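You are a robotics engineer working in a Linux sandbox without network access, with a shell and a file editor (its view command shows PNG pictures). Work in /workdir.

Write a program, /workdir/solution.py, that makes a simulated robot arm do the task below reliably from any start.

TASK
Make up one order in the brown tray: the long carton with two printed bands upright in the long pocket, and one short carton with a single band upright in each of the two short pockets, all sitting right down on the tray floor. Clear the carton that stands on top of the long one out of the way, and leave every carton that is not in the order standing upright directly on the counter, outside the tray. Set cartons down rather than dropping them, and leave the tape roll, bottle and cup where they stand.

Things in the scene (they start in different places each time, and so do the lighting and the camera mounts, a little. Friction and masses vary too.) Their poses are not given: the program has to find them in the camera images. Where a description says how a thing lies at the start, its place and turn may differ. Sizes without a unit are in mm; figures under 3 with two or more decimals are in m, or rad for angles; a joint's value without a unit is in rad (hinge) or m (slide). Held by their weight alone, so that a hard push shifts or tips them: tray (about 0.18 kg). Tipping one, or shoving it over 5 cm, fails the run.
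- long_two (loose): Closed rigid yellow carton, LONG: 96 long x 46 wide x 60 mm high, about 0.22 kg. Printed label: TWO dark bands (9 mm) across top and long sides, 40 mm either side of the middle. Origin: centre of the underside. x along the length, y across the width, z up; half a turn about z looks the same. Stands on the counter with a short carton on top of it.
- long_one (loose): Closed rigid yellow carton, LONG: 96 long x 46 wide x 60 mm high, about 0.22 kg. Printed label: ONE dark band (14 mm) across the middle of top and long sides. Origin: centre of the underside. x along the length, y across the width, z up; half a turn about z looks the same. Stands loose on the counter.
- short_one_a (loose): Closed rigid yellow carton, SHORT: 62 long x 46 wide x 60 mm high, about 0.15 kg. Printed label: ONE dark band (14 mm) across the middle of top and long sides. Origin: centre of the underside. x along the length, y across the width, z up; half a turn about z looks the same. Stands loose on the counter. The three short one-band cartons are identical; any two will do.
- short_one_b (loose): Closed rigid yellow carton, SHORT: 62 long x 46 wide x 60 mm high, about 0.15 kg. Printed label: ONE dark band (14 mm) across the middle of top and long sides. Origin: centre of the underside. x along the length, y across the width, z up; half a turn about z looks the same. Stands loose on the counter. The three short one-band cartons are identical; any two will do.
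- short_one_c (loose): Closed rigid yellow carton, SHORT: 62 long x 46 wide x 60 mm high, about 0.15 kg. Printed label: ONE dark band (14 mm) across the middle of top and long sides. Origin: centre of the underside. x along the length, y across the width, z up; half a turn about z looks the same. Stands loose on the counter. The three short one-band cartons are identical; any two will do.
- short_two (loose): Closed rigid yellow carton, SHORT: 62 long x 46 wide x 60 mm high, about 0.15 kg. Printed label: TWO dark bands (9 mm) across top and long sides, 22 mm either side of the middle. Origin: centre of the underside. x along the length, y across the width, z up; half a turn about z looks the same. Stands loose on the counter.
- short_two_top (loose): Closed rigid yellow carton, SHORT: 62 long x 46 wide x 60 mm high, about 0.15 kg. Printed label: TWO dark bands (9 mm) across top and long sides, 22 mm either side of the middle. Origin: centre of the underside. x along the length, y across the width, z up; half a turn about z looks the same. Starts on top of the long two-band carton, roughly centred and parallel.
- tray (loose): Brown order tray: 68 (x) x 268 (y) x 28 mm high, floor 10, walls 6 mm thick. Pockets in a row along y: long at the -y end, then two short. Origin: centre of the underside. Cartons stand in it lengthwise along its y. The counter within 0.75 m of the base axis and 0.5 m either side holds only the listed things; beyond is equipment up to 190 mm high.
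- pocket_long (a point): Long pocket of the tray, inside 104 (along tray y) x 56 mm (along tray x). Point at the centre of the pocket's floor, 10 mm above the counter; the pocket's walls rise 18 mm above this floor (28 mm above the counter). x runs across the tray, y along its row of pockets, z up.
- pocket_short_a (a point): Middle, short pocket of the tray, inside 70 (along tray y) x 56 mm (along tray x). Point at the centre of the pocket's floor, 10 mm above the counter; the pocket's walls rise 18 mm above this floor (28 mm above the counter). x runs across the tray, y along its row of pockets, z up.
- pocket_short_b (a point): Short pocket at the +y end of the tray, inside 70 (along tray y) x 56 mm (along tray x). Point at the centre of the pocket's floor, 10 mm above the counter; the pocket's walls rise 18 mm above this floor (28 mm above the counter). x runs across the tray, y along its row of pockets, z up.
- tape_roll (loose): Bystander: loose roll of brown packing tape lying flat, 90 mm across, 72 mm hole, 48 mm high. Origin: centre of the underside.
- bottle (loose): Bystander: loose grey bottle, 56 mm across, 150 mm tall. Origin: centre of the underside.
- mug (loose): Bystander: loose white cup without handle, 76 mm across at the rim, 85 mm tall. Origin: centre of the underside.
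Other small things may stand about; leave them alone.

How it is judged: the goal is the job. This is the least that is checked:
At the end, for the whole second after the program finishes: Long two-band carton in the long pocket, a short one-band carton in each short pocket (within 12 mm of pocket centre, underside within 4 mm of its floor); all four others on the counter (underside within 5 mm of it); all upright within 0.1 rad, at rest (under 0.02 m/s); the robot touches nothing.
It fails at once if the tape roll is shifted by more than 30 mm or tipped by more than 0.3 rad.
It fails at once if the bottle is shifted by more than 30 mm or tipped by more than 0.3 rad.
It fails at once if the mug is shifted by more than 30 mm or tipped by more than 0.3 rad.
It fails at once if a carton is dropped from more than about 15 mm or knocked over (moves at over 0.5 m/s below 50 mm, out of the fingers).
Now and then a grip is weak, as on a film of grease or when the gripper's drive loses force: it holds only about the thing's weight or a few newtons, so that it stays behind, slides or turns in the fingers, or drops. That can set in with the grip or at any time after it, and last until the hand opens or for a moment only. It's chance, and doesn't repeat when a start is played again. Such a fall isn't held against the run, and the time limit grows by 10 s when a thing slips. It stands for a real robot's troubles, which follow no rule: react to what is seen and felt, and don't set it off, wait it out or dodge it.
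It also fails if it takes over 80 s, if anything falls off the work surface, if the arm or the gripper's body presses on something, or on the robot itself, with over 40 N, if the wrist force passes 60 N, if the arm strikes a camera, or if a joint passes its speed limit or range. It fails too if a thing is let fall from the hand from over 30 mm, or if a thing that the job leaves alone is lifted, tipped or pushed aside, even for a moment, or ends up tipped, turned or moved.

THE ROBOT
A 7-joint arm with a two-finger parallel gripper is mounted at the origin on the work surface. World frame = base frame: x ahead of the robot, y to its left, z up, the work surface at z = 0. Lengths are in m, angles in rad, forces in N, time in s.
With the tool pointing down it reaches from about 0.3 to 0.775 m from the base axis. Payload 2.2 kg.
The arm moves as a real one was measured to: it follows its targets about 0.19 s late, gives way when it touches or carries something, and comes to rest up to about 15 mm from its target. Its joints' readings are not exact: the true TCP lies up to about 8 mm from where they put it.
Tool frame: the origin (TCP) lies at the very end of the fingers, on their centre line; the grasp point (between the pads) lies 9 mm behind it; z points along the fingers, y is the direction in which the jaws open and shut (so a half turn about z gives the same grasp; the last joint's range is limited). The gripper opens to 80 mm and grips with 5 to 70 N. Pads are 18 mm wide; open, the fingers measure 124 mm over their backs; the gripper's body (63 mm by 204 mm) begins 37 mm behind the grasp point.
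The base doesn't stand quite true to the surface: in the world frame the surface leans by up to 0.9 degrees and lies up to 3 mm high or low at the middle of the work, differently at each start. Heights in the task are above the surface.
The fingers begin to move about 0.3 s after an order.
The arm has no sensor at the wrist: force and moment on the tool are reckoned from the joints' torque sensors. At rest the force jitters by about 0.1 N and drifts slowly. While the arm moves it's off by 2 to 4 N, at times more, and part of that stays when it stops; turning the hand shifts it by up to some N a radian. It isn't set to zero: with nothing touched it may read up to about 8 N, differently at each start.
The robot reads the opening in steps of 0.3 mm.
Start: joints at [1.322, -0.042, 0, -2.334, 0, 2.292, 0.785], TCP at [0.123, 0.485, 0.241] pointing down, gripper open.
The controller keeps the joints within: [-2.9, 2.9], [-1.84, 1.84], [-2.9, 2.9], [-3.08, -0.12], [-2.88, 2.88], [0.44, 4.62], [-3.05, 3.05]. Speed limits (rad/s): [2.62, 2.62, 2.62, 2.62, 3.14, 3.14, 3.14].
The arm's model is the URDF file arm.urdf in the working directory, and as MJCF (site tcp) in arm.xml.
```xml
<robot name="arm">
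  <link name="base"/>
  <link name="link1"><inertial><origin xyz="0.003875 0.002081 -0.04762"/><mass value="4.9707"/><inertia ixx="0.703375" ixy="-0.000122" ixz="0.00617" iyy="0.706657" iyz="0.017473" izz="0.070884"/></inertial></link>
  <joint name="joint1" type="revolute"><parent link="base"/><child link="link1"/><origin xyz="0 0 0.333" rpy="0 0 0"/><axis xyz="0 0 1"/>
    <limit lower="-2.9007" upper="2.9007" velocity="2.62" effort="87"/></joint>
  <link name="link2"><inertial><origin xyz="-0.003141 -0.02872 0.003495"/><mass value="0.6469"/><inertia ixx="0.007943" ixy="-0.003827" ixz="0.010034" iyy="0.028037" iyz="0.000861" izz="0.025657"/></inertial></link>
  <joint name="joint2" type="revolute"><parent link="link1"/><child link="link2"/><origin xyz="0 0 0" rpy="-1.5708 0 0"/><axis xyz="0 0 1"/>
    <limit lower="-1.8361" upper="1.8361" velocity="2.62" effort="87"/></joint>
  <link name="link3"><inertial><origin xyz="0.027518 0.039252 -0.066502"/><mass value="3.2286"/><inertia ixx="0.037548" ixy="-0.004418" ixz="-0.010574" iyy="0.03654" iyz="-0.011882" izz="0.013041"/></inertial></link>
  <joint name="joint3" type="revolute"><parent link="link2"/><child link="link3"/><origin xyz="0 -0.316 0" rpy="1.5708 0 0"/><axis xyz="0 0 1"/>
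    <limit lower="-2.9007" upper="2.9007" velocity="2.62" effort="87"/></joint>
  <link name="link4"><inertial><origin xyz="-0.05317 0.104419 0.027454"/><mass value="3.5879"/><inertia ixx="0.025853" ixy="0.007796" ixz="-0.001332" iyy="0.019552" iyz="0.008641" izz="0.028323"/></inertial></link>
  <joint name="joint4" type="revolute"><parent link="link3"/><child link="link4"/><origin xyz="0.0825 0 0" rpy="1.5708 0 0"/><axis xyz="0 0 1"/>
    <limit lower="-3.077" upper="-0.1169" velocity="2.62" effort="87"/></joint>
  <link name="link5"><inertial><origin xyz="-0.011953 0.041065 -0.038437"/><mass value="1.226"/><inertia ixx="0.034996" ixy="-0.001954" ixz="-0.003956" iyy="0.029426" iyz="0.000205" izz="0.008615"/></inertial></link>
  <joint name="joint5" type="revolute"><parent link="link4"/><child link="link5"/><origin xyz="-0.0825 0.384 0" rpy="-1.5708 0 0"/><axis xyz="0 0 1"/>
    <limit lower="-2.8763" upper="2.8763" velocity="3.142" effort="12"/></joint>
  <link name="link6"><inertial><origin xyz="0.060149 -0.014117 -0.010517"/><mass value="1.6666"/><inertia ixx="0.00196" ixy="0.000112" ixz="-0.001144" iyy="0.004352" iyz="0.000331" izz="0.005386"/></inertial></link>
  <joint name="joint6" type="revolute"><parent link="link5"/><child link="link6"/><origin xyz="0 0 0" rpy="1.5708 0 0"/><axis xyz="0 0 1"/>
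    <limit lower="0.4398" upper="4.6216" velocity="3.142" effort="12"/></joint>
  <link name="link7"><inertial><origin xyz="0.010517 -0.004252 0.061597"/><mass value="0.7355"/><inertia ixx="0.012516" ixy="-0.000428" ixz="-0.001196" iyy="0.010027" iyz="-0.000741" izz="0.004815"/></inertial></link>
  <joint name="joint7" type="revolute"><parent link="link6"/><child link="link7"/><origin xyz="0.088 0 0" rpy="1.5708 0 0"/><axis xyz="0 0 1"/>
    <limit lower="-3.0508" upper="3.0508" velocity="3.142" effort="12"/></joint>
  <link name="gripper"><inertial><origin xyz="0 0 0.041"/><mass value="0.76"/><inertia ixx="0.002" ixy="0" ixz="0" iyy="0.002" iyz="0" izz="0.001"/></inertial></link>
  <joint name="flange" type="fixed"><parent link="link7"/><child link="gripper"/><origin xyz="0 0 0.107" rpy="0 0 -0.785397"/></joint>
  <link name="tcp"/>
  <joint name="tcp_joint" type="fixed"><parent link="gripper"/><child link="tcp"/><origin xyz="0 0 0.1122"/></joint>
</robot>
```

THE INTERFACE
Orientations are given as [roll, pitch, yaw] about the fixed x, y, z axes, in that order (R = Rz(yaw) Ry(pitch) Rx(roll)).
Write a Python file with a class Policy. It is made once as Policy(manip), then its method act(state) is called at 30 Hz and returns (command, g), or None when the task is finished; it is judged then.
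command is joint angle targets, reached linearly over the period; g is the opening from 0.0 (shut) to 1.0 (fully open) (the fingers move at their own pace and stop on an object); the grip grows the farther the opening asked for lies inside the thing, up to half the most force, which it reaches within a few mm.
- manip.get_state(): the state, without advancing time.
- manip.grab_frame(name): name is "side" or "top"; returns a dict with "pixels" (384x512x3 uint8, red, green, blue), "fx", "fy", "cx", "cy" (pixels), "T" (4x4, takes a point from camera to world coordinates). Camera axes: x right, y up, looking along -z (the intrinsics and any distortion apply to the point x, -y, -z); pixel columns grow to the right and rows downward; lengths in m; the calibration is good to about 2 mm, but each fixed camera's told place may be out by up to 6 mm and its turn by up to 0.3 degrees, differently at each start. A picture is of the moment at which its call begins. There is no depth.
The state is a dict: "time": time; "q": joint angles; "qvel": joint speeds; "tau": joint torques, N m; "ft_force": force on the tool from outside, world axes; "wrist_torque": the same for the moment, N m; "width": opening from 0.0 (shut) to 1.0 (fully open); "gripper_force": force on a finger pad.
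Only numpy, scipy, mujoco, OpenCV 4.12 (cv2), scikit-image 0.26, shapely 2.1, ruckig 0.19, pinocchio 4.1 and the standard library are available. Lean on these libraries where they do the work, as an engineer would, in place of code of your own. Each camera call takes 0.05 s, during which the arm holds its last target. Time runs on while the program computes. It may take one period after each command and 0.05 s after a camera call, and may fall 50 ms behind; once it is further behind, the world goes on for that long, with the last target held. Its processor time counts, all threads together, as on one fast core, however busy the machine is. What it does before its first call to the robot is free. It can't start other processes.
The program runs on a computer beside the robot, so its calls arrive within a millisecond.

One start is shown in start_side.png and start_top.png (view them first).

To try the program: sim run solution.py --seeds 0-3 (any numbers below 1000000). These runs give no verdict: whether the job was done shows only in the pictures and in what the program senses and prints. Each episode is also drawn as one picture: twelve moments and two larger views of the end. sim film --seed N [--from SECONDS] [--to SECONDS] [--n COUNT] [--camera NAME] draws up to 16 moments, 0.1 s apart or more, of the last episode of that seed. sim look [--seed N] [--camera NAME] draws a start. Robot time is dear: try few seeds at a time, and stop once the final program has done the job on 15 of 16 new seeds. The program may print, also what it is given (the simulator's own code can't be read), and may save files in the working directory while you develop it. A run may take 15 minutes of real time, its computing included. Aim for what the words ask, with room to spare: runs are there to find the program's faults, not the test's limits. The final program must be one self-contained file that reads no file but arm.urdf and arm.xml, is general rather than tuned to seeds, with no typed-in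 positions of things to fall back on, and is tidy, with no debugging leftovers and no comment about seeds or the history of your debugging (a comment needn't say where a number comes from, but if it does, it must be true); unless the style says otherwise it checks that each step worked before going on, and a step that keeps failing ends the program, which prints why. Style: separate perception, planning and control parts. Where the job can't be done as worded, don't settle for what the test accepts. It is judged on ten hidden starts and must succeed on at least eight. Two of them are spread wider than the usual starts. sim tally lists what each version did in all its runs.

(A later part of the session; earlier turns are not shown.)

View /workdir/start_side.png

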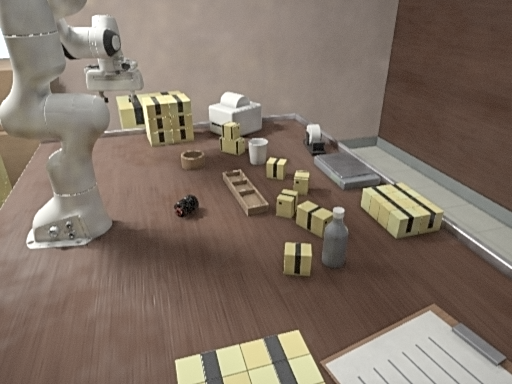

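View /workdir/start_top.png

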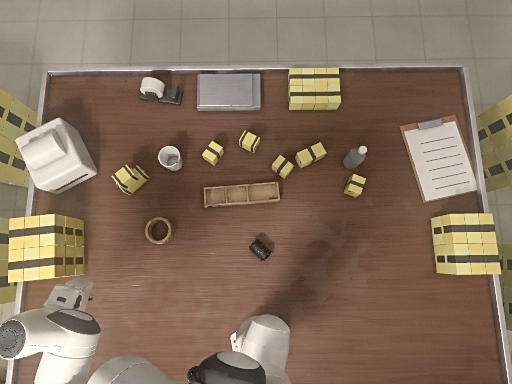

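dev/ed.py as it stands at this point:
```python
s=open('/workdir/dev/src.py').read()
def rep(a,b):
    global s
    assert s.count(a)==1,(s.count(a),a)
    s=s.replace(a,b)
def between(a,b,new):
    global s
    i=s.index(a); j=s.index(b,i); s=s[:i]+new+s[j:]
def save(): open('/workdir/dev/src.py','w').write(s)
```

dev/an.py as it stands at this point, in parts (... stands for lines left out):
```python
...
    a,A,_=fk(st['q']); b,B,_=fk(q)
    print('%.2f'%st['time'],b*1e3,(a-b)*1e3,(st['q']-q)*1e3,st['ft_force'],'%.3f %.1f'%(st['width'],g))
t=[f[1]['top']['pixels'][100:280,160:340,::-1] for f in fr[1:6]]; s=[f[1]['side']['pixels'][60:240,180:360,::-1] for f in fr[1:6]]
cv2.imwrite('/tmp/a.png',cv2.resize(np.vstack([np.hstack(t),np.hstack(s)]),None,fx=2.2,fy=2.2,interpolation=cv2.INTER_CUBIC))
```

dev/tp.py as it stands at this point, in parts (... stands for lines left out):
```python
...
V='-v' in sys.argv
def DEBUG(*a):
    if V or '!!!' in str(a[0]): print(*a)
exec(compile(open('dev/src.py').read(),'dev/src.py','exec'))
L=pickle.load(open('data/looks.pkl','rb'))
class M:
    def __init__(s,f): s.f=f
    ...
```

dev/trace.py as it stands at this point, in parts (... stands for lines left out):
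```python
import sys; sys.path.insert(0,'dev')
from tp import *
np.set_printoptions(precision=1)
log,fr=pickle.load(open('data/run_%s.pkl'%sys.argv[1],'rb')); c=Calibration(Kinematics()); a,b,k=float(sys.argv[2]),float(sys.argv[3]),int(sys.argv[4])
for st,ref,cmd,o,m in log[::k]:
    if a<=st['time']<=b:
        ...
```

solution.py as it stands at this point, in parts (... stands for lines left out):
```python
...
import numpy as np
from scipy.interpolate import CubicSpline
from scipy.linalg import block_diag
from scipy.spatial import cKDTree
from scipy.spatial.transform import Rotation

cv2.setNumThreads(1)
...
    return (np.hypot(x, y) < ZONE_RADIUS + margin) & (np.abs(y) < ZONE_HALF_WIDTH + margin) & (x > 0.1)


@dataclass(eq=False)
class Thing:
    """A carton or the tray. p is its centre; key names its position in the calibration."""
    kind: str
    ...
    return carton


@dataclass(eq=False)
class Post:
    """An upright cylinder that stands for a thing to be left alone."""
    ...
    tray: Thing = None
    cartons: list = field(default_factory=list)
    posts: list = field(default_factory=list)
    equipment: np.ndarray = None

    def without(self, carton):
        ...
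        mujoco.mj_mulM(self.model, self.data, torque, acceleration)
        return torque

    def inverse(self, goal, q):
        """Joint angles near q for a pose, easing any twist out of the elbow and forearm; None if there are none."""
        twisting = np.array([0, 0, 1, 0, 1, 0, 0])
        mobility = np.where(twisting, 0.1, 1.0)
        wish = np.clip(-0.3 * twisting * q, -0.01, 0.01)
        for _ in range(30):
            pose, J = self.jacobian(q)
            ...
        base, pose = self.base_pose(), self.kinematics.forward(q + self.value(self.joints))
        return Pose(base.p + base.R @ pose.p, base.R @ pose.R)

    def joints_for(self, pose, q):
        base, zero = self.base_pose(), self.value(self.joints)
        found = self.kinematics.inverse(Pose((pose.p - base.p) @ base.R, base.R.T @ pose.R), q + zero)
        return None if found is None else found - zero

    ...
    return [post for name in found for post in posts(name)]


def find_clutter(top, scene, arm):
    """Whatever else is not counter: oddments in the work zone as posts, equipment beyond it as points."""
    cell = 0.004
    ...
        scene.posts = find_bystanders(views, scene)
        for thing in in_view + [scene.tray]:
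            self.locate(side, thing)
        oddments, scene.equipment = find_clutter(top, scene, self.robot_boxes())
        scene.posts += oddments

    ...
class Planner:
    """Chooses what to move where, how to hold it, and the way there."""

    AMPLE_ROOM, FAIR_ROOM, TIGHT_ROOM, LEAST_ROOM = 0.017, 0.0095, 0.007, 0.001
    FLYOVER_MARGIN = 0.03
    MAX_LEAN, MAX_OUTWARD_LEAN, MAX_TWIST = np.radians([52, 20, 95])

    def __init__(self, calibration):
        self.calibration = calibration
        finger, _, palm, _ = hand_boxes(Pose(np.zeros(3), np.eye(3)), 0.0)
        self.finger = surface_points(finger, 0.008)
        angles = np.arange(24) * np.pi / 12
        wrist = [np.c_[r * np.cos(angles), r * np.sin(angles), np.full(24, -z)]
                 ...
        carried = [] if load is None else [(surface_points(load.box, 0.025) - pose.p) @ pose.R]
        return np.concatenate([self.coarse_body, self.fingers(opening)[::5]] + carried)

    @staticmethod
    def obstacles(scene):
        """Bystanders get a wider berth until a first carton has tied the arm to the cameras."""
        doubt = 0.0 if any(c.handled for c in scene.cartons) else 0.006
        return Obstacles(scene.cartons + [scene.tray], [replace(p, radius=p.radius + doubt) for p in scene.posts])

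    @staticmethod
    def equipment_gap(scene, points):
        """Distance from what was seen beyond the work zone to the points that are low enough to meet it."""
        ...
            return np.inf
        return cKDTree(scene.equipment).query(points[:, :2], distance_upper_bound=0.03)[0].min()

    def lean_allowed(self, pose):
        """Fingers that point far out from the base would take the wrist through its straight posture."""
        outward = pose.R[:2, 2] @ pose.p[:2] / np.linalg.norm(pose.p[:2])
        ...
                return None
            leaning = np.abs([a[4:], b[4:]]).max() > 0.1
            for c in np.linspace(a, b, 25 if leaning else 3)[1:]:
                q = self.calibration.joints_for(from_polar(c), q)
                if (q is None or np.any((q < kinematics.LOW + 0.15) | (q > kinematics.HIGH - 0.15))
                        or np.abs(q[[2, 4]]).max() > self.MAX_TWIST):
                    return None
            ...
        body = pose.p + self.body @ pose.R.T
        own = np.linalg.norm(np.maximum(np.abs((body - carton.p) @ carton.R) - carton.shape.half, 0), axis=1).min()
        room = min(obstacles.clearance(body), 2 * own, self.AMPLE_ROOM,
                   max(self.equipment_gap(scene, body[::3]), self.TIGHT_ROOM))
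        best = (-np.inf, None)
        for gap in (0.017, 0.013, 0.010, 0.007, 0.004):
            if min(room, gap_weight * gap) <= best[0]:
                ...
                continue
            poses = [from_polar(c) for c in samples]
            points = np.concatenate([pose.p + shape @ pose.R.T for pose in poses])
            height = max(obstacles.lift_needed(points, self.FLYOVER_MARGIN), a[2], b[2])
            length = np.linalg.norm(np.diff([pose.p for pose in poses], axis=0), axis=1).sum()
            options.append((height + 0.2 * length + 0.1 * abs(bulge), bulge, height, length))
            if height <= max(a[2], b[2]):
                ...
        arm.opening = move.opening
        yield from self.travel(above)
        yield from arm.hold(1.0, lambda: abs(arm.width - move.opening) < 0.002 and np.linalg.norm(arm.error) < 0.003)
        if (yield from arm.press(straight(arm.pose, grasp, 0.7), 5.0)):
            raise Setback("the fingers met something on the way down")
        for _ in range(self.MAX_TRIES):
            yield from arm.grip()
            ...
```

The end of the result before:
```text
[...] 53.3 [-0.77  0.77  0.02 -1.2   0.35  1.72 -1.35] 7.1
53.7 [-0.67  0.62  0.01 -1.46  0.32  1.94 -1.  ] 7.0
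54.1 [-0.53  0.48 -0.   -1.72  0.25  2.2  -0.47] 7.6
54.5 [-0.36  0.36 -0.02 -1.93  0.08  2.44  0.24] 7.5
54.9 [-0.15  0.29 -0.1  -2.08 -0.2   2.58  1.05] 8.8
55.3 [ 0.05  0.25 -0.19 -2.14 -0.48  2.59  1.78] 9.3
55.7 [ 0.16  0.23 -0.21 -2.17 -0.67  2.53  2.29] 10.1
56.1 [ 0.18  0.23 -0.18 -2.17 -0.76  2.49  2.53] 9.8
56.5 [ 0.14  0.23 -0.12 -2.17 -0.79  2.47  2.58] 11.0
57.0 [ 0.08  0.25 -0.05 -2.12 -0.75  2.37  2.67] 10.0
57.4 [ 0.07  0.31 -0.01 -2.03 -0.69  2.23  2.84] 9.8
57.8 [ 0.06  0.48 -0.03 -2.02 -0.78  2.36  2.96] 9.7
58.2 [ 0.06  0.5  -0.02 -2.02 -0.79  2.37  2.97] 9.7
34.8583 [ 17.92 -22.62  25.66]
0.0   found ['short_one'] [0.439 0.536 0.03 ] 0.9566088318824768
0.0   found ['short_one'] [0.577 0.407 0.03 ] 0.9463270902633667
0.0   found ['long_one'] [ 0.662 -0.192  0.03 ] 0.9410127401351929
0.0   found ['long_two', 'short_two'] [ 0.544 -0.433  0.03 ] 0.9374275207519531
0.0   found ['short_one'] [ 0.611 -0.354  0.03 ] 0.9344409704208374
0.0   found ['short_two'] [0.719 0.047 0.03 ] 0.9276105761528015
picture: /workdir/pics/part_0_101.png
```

```bash
cd /workdir && cat dev/plan.py; sed -n 20,60p dev/tp.py; python - <<'E'
import pickle,cv2,numpy as np
log,fr=pickle.load(open('data/run_0.2240.pkl','rb'))
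cv2.imwrite('/tmp/a.png',cv2.resize(np.hstack([fr[0][2]['pixels'],fr[1][2]['pixels']])[...,::-1],None,fx=1.9,fy=1.9,interpolation=cv2.INTER_CUBIC)); print(fr[0][2]['T'][:3,3],fr[1][2]['T'][:3,3])
E
```

View /tmp/a.png

```text
import sys; sys.path.insert(0,'dev')
from tp import *
from multiprocessing import Pool
def one(s):
    P=survey(s); pl=Planner(P.calibration); sc=P.scene; arm=Arm(P.calibration,dict(P.manip.get_state())); out='%2d '%s; T=0; cpu=0
    if len(sys.argv)>1:
        rng=np.random.default_rng(s); top=max(sc.cartons,key=lambda c:c.p[2]); sc.cartons.remove(top); kind=['short_one','long_two'][s%2]
        sc.cartons.remove([c for c in sc.cartons if c.kind==kind][0]); ob=pl.obstacles(sc)
        while 1:
            xy=rng.uniform([.38,-.35],[.62,.35])
            if ob.gaps(np.r_[xy,.01][None])[0].min(initial=1)>.07: break
        rest=['side','end','side','inverted'][s//2%4]; sc.cartons.append(resting(kind,xy,rng.uniform(0,6.3),rest=rest)); out+=rest
    try:
      for k in range(8):
        t=time.process_time(); m=pl.next_move(sc,arm.reference); cpu+=time.process_time()-t
        if m is None: break
        g=tool_pose(m.carton,m.grasp); lean=np.degrees(np.arccos(-g.R[2,2].clip(-1,1)))
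        out+='| %s>%s r%2.0f o%2.0f w%2.0f l%2.0f x%3.0f '%(m.carton.kind[0]+m.carton.kind[-3:],'T' if sc.pocket_of(m.goal) else 'c',m.room*1e3,m.opening*1e3,m.grasp.width*1e3,lean,m.grasp.p[0]*1e3)
        def go(p,load=None):
            r=pl.route(sc,arm.pose,p,.08,load); path=arm.joint_path(r); arm.reference=path[-1]; return len(path)/30
        T+=go(raised(g,.045)); arm.reference=arm.joint_path(straight(arm.pose,g,.7))[-1]; sc.cartons.remove(m.carton)
        hv=raised(tool_pose(m.goal,m.grasp),.04); sh=pl.showing(sc,hv,m.carton,arm.reference); T+=go(sh,m.carton); R=arm.pose.R@m.grasp.R.T; out+='z%.0f'%(sh.p[2]*1e3)
        T+=go(hv,Thing(m.carton.kind,arm.pose.p-R@m.grasp.p,R)); sc.cartons.append(m.goal); m.goal.handled=True
        T+=go(pl.lookout([m.goal.box,sc.tray.box],arm.reference,0))
    except (Failure,Setback) as e: out+=' !!! '+str(e)
    return out+' T %.1f cpu %.1f'%(T,cpu)
for o in Pool(4).map(one,range(60)): print(o)
    for p in sc.posts:
        for z in (0,p.height): cv2.polylines(im,[pp(np.c_[p.xy[0]+p.radius*np.cos(a),p.xy[1]+p.radius*np.sin(a),0*a+z])],True,(0,255,255),1,cv2.LINE_AA,4)
    for u in pp(np.c_[sc.equipment,0*sc.equipment[:,0]])//16: cv2.circle(im,tuple(map(int,u)),1,(255,0,0))
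    return im[crop[0]*k:crop[1]*k,crop[2]*k:crop[3]*k]
def survey(s):
    c=Calibration(Kinematics())
    if s>8: c.covariance[-6:,-6:]*=25
    P=Perception(M(L[s]),c); P.first_survey(); return P
if __name__=='__main__':
    ims=[]; sel=range(int(sys.argv[1].split("-")[0]),int(sys.argv[1].split("-")[1])+1) if "-" in sys.argv[1] else map(int,sys.argv[1].split(","))
    for s in sel:
        t=time.process_time()
        try: P=survey(s)
        except Failure as e: print(s,e); continue
        print(s,'cpu %.2f'%(time.process_time()-t),len(P.scene.posts),P.calibration.mean[:3]*1e3,P.calibration.mean[10:22]*1e3)
        if '-t' in sys.argv: im=draw(P,L[s],'top',(110,290,70,440),2); im=cv2.resize(im,None,fx=.88,fy=.88,interpolation=cv2.INTER_AREA); cv2.putText(im,str(s),(5,20),0,.7,(255,255,255),2); ims.append(im)
        else: ims.append(np.hstack([draw(P,L[s],'top',(110,290,70,440)),draw(P,L[s],'side',(120,300,130,400))]))
    if '-t' in sys.argv:
        while len(ims)%3: ims.append(ims[0]*0)
        ims=[np.hstack(ims[i:i+3]) for i in range(0,len(ims),3)]
    cv2.imwrite('/tmp/a.png',np.vstack(ims))
[2.24026983e-01 4.27802617e-04 1.20164391e+00] [ 0.20939858 -0.984234    0.55305432]
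```

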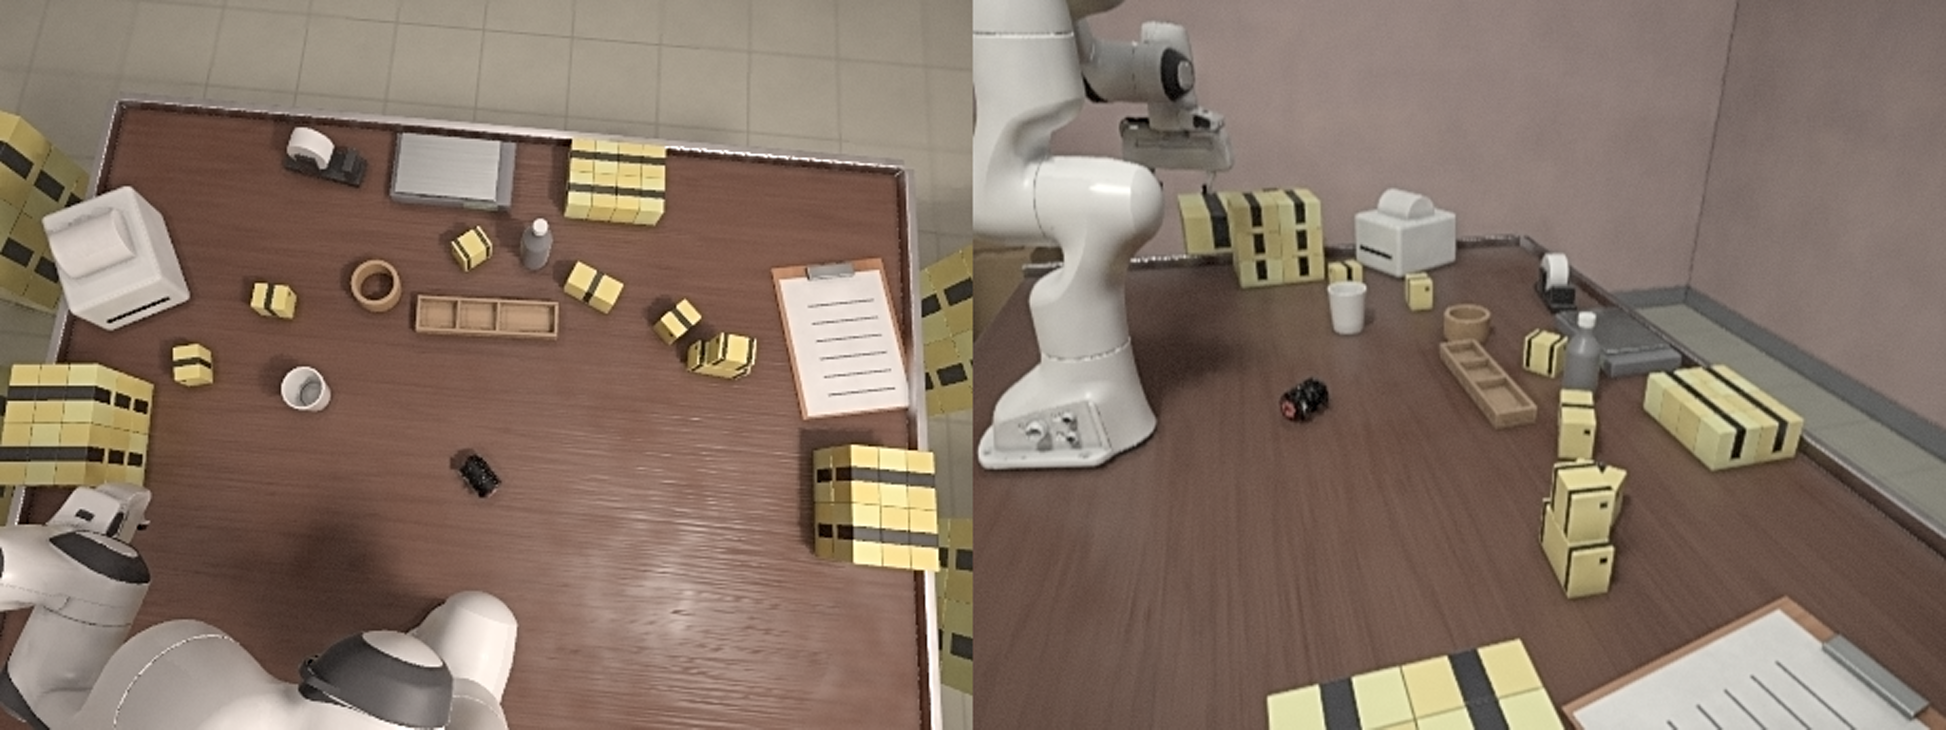

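```bash
cd /workdir && export OMP_NUM_THREADS=1; python - <<'E'
import pickle
L=pickle.load(open('data/looks.pkl','rb')); print(type(L),len(L),L[0].keys())
for r in ('0.2240','0.2447','0.2657','0.2246','0.2264','0.2500'):
    log,fr=pickle.load(open('data/run_%s.pkl'%r,'rb')); d={'top':fr[0][2],'side':fr[1][2]}
    if isinstance(L,dict): L[len(L)]=d
    else: L.append(d)
pickle.dump(L,open('data/looks.pkl','wb'))
E
sed -i 's/range(60)/range(len(L))/' dev/plan.py; python dev/plan.py > /tmp/p0.txt; tail -6 /tmp/p0.txt
python - <<'E'
import sys; sys.path.insert(0,'dev')
from ed import *
s=open('dev/src.py').read()
a=s.index("def find_clutter"); b=s.index("@dataclass\nclass Hold")
rep(s[a:b],'''def unlike_counter(view):
    counter = view.camera.project(np.mgrid[0.15:0.7:0.02, -0.45:0.45:0.02, 0:1].reshape(3, -1).T[None])
    light, yellow, red = (np.median(sample(channel, counter)) for channel in (view.light, view.yellow, view.red))
    return ((view.light < 0.4 * light) | (np.abs(view.yellow - yellow) > 14)
            | (view.red < 0.35 * red) | (view.red > 1.9 * red))


def find_clutter(views, scene, arm):
    """Whatever else is not counter: oddments in the work zone as posts, equipment beyond it as a relief.

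    Equipment is taken to rise until one of the cameras sees bare counter past it.
    """
    grid, kernel = Relief.GRID, np.ones((3, 3), np.uint8)
    boxes = [t.box for t in scene.cartons + scene.posts + [scene.tray]] + arm
    masks = [(view.camera, unlike_counter(view), view.silhouette(boxes, 0.008)) for view in views]
    camera, odd, known = masks[0]
    odd = sample(np.float32(odd & ~known), camera.project(grid)) > 0.5
    odd = cv2.morphologyEx(odd.astype(np.uint8), cv2.MORPH_OPEN, kernel) > 0
    zone, posts = in_zone(grid), []
    count, labels = cv2.connectedComponents(cv2.dilate((odd & zone).astype(np.uint8), kernel))
    for label in range(1, count):
        centre, radius = cv2.minEnclosingCircle(grid[labels == label][:, :2].astype(np.float32) * 1000)
        if 0.012 < radius / 1000 < 0.08:
            posts.append(Post(np.array(centre) / 1000, radius / 1000, ODDMENT_HEIGHT))

    solid = odd & ~zone & in_zone(grid, 0.2)
    levels = np.linspace(0, EQUIPMENT_HEIGHT, 14)
    columns = grid[solid][:, None] + levels[:-1, None] * EZ
    filled = np.ones(columns.shape[:2], bool)
    for camera, odd, known in masks:
        possible = cv2.dilate(np.float32(odd | known), np.ones((5, 5), np.uint8))
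        possible[[0, -1]] = possible[:, [0, -1]] = 1
        filled &= (sample(possible, camera.project(columns.swapaxes(0, 1))) > 0.5).T if solid.any() else False
    heights = np.zeros(solid.shape, np.float32)
    heights[solid] = levels[np.cumprod(filled, axis=1).sum(1)]
    return posts, Relief(heights)


''')
rep("find_clutter(top, scene, self.robot_boxes())","find_clutter(views, scene, self.robot_boxes())")
rep('''@dataclass
class Scene:''','''class Relief:
    """Heights over a grid on the counter, also spread sideways by a series of margins."""

    CELL = 0.004
    GRID = np.mgrid[0.1:0.95:CELL, -0.7:0.7:CELL, 0:1].transpose(1, 2, 3, 0)[:, :, 0]
    MARGINS = CELL * np.arange(1, 8)

    def __init__(self, heights):
        discs = [cv2.getStructuringElement(cv2.MORPH_ELLIPSE, (2 * n + 1, 2 * n + 1)) for n in range(1, 8)]
        self.spread = np.array([cv2.dilate(heights, disc) for disc in discs])

    def intrusion(self, points):
        """For each margin, how far the points reach down into what lies within that margin of them."""
        cells = np.round((points[:, :2] - self.GRID[0, 0, :2]) / self.CELL).astype(int)
        heights = self.spread[(slice(None), *np.clip(cells, 0, np.array(self.GRID.shape[:2]) - 1).T)]
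        return np.where(heights > 0, heights - points[:, 2], -np.inf).max(1)

    def clearance(self, points):
        return self.MARGINS[self.intrusion(points) < 0].max(initial=0.0)


@dataclass
class Scene:''')
rep("    equipment: np.ndarray = None","    equipment: Relief = None")
s=open('dev/src.py').read()
import ed
s=ed.s if hasattr(ed,'s') else s
a=s.index("    @staticmethod\n    def equipment_gap"); b=s.index("    def lean_allowed")
rep(s[a:b],'')
rep('''                   max(self.equipment_gap(scene, body[::3]), self.TIGHT_ROOM))
''','''                   max(scene.equipment.clearance(body), self.DOUBTFUL_ROOM))
        if any(np.linalg.norm(pose.p - met.p) < 0.03 and np.abs(np.diag(pose.R.T @ met.R)).min() > 0.99
               for met in self.blocked):
            room = min(room, self.DOUBTFUL_ROOM)
''')
rep("AMPLE_ROOM, FAIR_ROOM, TIGHT_ROOM, LEAST_ROOM = 0.017, 0.0095, 0.007, 0.001","AMPLE_ROOM, FAIR_ROOM, TIGHT_ROOM, DOUBTFUL_ROOM, LEAST_ROOM = 0.017, 0.0095, 0.007, 0.0015, 0.001")
rep('''        self.calibration = calibration
        finger, _''','''        self.calibration = calibration
        self.blocked = []  # poses at which the hand has met something unforeseen
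        finger, _''')
rep("height = max(obstacles.lift_needed(points, self.FLYOVER_MARGIN), a[2], b[2])","height = max(obstacles.lift_needed(points, self.FLYOVER_MARGIN),\n                         scene.equipment.intrusion(points)[-1] + 0.01, a[2], b[2])")
rep("from scipy.spatial import cKDTree\n","")
rep('''        if (yield from arm.press(straight(arm.pose, grasp, 0.7), 5.0)):
            raise Setback("the fingers met something on the way down")''','''        if np.linalg.norm(arm.error) > 0.005 or (yield from arm.press(straight(arm.pose, grasp, 0.7), 5.0)):
            self.planner.blocked.append(grasp)
            raise Setback("the hand met something on the way down")''')
# planning sees the same easing of the twist as the real path does
rep('''    def inverse(self, goal, q):
        """Joint angles near q for a pose, easing any twist out of the elbow and forearm; None if there are none."""''','''    def inverse(self, goal, q, easing):
        """Joint angles near q for a pose, easing some twist out of the elbow and forearm; None if there are none."""''')
rep("wish = np.clip(-0.3 * twisting * q, -0.01, 0.01)","wish = np.clip(-0.3 * twisting * q, -easing, easing)")
rep("    def joints_for(self, pose, q):","    def joints_for(self, pose, q, easing=0.01):")
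rep("base.R.T @ pose.R), q + zero)","base.R.T @ pose.R), q + zero, easing)")
rep("q = self.calibration.joints_for(from_polar(c), q)\n","q = self.calibration.joints_for(from_polar(c), q, easing=0.05)\n")
save()
E
sed -i 's/for u in pp(np.c_\[sc.equipment.*/H=sc.equipment.spread[0][::2,::2]; G=Relief.GRID[::2,::2]\n    for u,h in zip(pp(G[H>0])\/\/16,H[H>0]): cv2.circle(im,tuple(map(int,u)),2,(255,0,0) if h<.04 else (0,255,0) if h<.075 else (0,255,255) if h<.12 else (0,0,255),-1)/' dev/tp.py
cat > /tmp/eq.py <<'E'
import sys; sys.path.insert(0,'dev')
from tp import *
ims=[draw(survey(s),L[s],'top',(50,300,0,512),2) for s in (60,61,0,1,2,3)]
cv2.imwrite('/tmp/a.png',np.vstack([np.hstack(ims[i:i+2]) for i in (0,2,4)]))
E
python /tmp/eq.py;  python dev/plan.py > /tmp/p1.txt; diff <(cut -d'T' -f1- /tmp/p0.txt | sed 's/ T [0-9.]* cpu.*//') <(sed 's/ T [0-9.]* cpu.*//' /tmp/p1.txt)
```

View /tmp/a.png

```text
<class 'dict'> 60 dict_keys(['top', 'side'])
60 | stwo>c r17 o80 w46 l 0 x  0 z73| sone>T r17 o80 w46 l 0 x  0 z91| sone>T r 9 o66 w46 l 0 x-20 z158| ltwo>T r 5 o80 w46 l 0 x  0 z159 T 29.4 cpu 2.1
61 | stwo>c r17 o80 w46 l 0 x  0 z73| sone>T r17 o80 w46 l 0 x  0 z91| sone>T r17 o80 w46 l 0 x  0 z158| ltwo>T r16 o80 w46 l 0 x  0 z183 T 27.6 cpu 0.6
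62 | stwo>c r17 o80 w46 l 0 x  0 z73| sone>T r14 o80 w46 l 0 x 10 z123| sone>T r15 o80 w46 l 0 x  0 z158| ltwo>T r17 o80 w46 l 0 x  0 z183 T 27.9 cpu 0.6
63 | stwo>c r17 o80 w46 l 0 x  0 z73| sone>T r17 o80 w46 l 0 x  0 z91| sone>T r17 o80 w46 l 0 x  0 z183| ltwo>T r16 o72 w46 l 0 x  0 z158 T 25.7 cpu 0.5
64 | stwo>c r17 o80 w46 l 0 x  0 z73| sone>T r17 o80 w46 l 0 x  0 z91| sone>T r16 o80 w46 l 0 x 10 z158| ltwo>T r17 o80 w46 l 0 x  0 z133 T 27.6 cpu 0.4
65 | stwo>c r17 o80 w46 l 0 x  0 z73| sone>T r17 o80 w46 l 0 x  0 z91| sone>T r17 o80 w46 l 0 x  0 z183| ltwo>T r17 o80 w46 l 0 x  0 z133 T 27.6 cpu 1.3
3c3
<  2 | stwo>c r11 o80 w62 l 0 x  0 z73| sone>T r17 o80 w46 l 0 x  0 z91| sone>T r17 o80 w46 l 0 x  0 z158| ltwo>T r10 o80 w46 l30 x-30 z184
---
>  2 | stwo>c r11 o80 w62 l 0 x  0 z73| sone>T r17 o80 w46 l 0 x  0 z91| sone>T r17 o80 w46 l 0 x  0 z158| ltwo>T r17 o80 w46 l30 x-30 z184
6c6
<  5 | stwo>c r16 o80 w46 l 0 x  0 z73| sone>T r17 o80 w46 l 0 x  0 z91| sone>T r17 o80 w46 l 0 x  0 z183| ltwo>T r12 o66 w46 l 0 x  0 z196
---
>  5 | stwo>c r16 o80 w46 l 0 x  0 z73| sone>T r17 o80 w46 l 0 x  0 z91| sone>T r16 o72 w46 l 0 x-10 z158| ltwo>T r12 o66 w46 l 0 x  0 z196
8,9c8,9
<  7 | stwo>c r17 o80 w46 l 0 x  0 z73| sone>T r17 o80 w46 l 0 x  0 z91| sone>T r17 o80 w46 l 0 x  0 z158| ltwo>T r16 o80 w46 l 0 x 20 z155
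<  8 | stwo>c r17 o80 w46 l 0 x  0 z73| sone>T r17 o80 w46 l 0 x  0 z91| sone>T r17 o80 w46 l15 x -8 z158| ltwo>T r17 o80 w46 l 0 x  0 z183
---
>  7 | stwo>c r17 o80 w46 l 0 x  0 z73| sone>T r17 o80 w46 l 0 x  0 z91| sone>T r17 o80 w46 l 0 x  0 z158| ltwo>T r17 o80 w46 l15 x  8 z183
>  8 | stwo>c r17 o80 w46 l 0 x  0 z73| sone>T r17 o80 w46 l 0 x  0 z91| sone>T r17 o80 w46 l30 x -6 z184| ltwo>T r17 o80 w46 l 0 x  0 z183
12c12
< 11 | stwo>c r17 o80 w46 l 0 x  0 z73| sone>T r17 o80 w46 l 0 x  0 z91| sone>T r17 o80 w46 l 0 x  0 z183| ltwo>T r17 o80 w46 l 0 x  0 z133
---
> 11 | stwo>c r17 o80 w46 l 0 x  0 z73| sone>T r17 o80 w46 l 0 x  0 z91| sone>T r16 o72 w46 l 0 x  0 z183| ltwo>T r17 o80 w46 l 0 x  0 z133
20c20
< 19 | stwo>c r17 o80 w46 l 0 x  0 z73| sone>T r17 o80 w46 l 0 x  0 z141| sone>T r17 o80 w46 l 0 x  0 z183| ltwo>T r17 o80 w46 l 0 x  0 z183
---
> 19 | stwo>c r14 o80 w46 l 0 x  0 z159| sone>T r17 o80 w46 l 0 x  0 z141| sone>T r17 o80 w46 l 0 x  0 z183| ltwo>T r17 o80 w46 l 0 x  0 z183
25c25
< 24 | stwo>c r17 o80 w46 l 0 x  0 z73| sone>T r17 o80 w46 l 0 x  0 z91| sone>T r17 o80 w46 l 0 x  0 z183| ltwo>T r17 o80 w46 l 0 x  0 z133
---
> 24 | stwo>c r17 o80 w46 l 0 x  0 z73| sone>T r17 o80 w46 l 0 x  0 z91| sone>T r17 o80 w46 l 0 x  0 z183| ltwo>T r16 o80 w46 l 0 x 10 z133
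27c27
< 26 | stwo>c r17 o80 w46 l 0 x  0 z123| sone>T r17 o80 w46 l 0 x  0 z91| sone>T r15 o80 w46 l 0 x  0 z183| ltwo>T r17 o80 w46 l 0 x  0 z133
---
> 26 | stwo>c r17 o80 w46 l 0 x  0 z123| sone>T r17 o80 w46 l 0 x  0 z91| sone>T r17 o80 w46 l 0 x-10 z183| ltwo>T r17 o80 w46 l 0 x  0 z133
43c43
< 42 | stwo>c r17 o80 w46 l 0 x  0 z73| sone>T r17 o80 w46 l 0 x  0 z91| sone>T r17 o80 w46 l 0 x-10 z158| ltwo>T r17 o80 w46 l 0 x  0 z183
---
> 42 | stwo>c r17 o80 w46 l 0 x  0 z73| sone>T r17 o80 w46 l 0 x  0 z91| sone>T r17 o80 w46 l 0 x-10 z158| ltwo>T r17 o80 w46 l 0 x  0 z158
46,47c46,47
< 45 | stwo>c r17 o80 w46 l 0 x  0 z73| sone>T r17 o80 w46 l 0 x  0 z91| sone>T r17 o80 w46 l 0 x  0 z133| ltwo>T r17 o80 w46 l 0 x  0 z158
< 46 | stwo>c r17 o80 w46 l 0 x  0 z73| sone>T r17 o80 w46 l 0 x  0 z91| sone>T r14 o80 w46 l 0 x  0 z158| ltwo>T r17 o80 w46 l 0 x  0 z183
---
> 45 | stwo>c r17 o80 w46 l 0 x  0 z73| sone>T r17 o80 w46 l 0 x  0 z91| sone>T r17 o80 w46 l 0 x  0 z133| ltwo>T r16 o80 w46 l 0 x  0 z158
> 46 | stwo>c r17 o80 w46 l 0 x  0 z73| sone>T r17 o80 w46 l 0 x  0 z91| sone>T r12 o80 w46 l 0 x  0 z158| ltwo>T r17 o80 w46 l 0 x  0 z183
```

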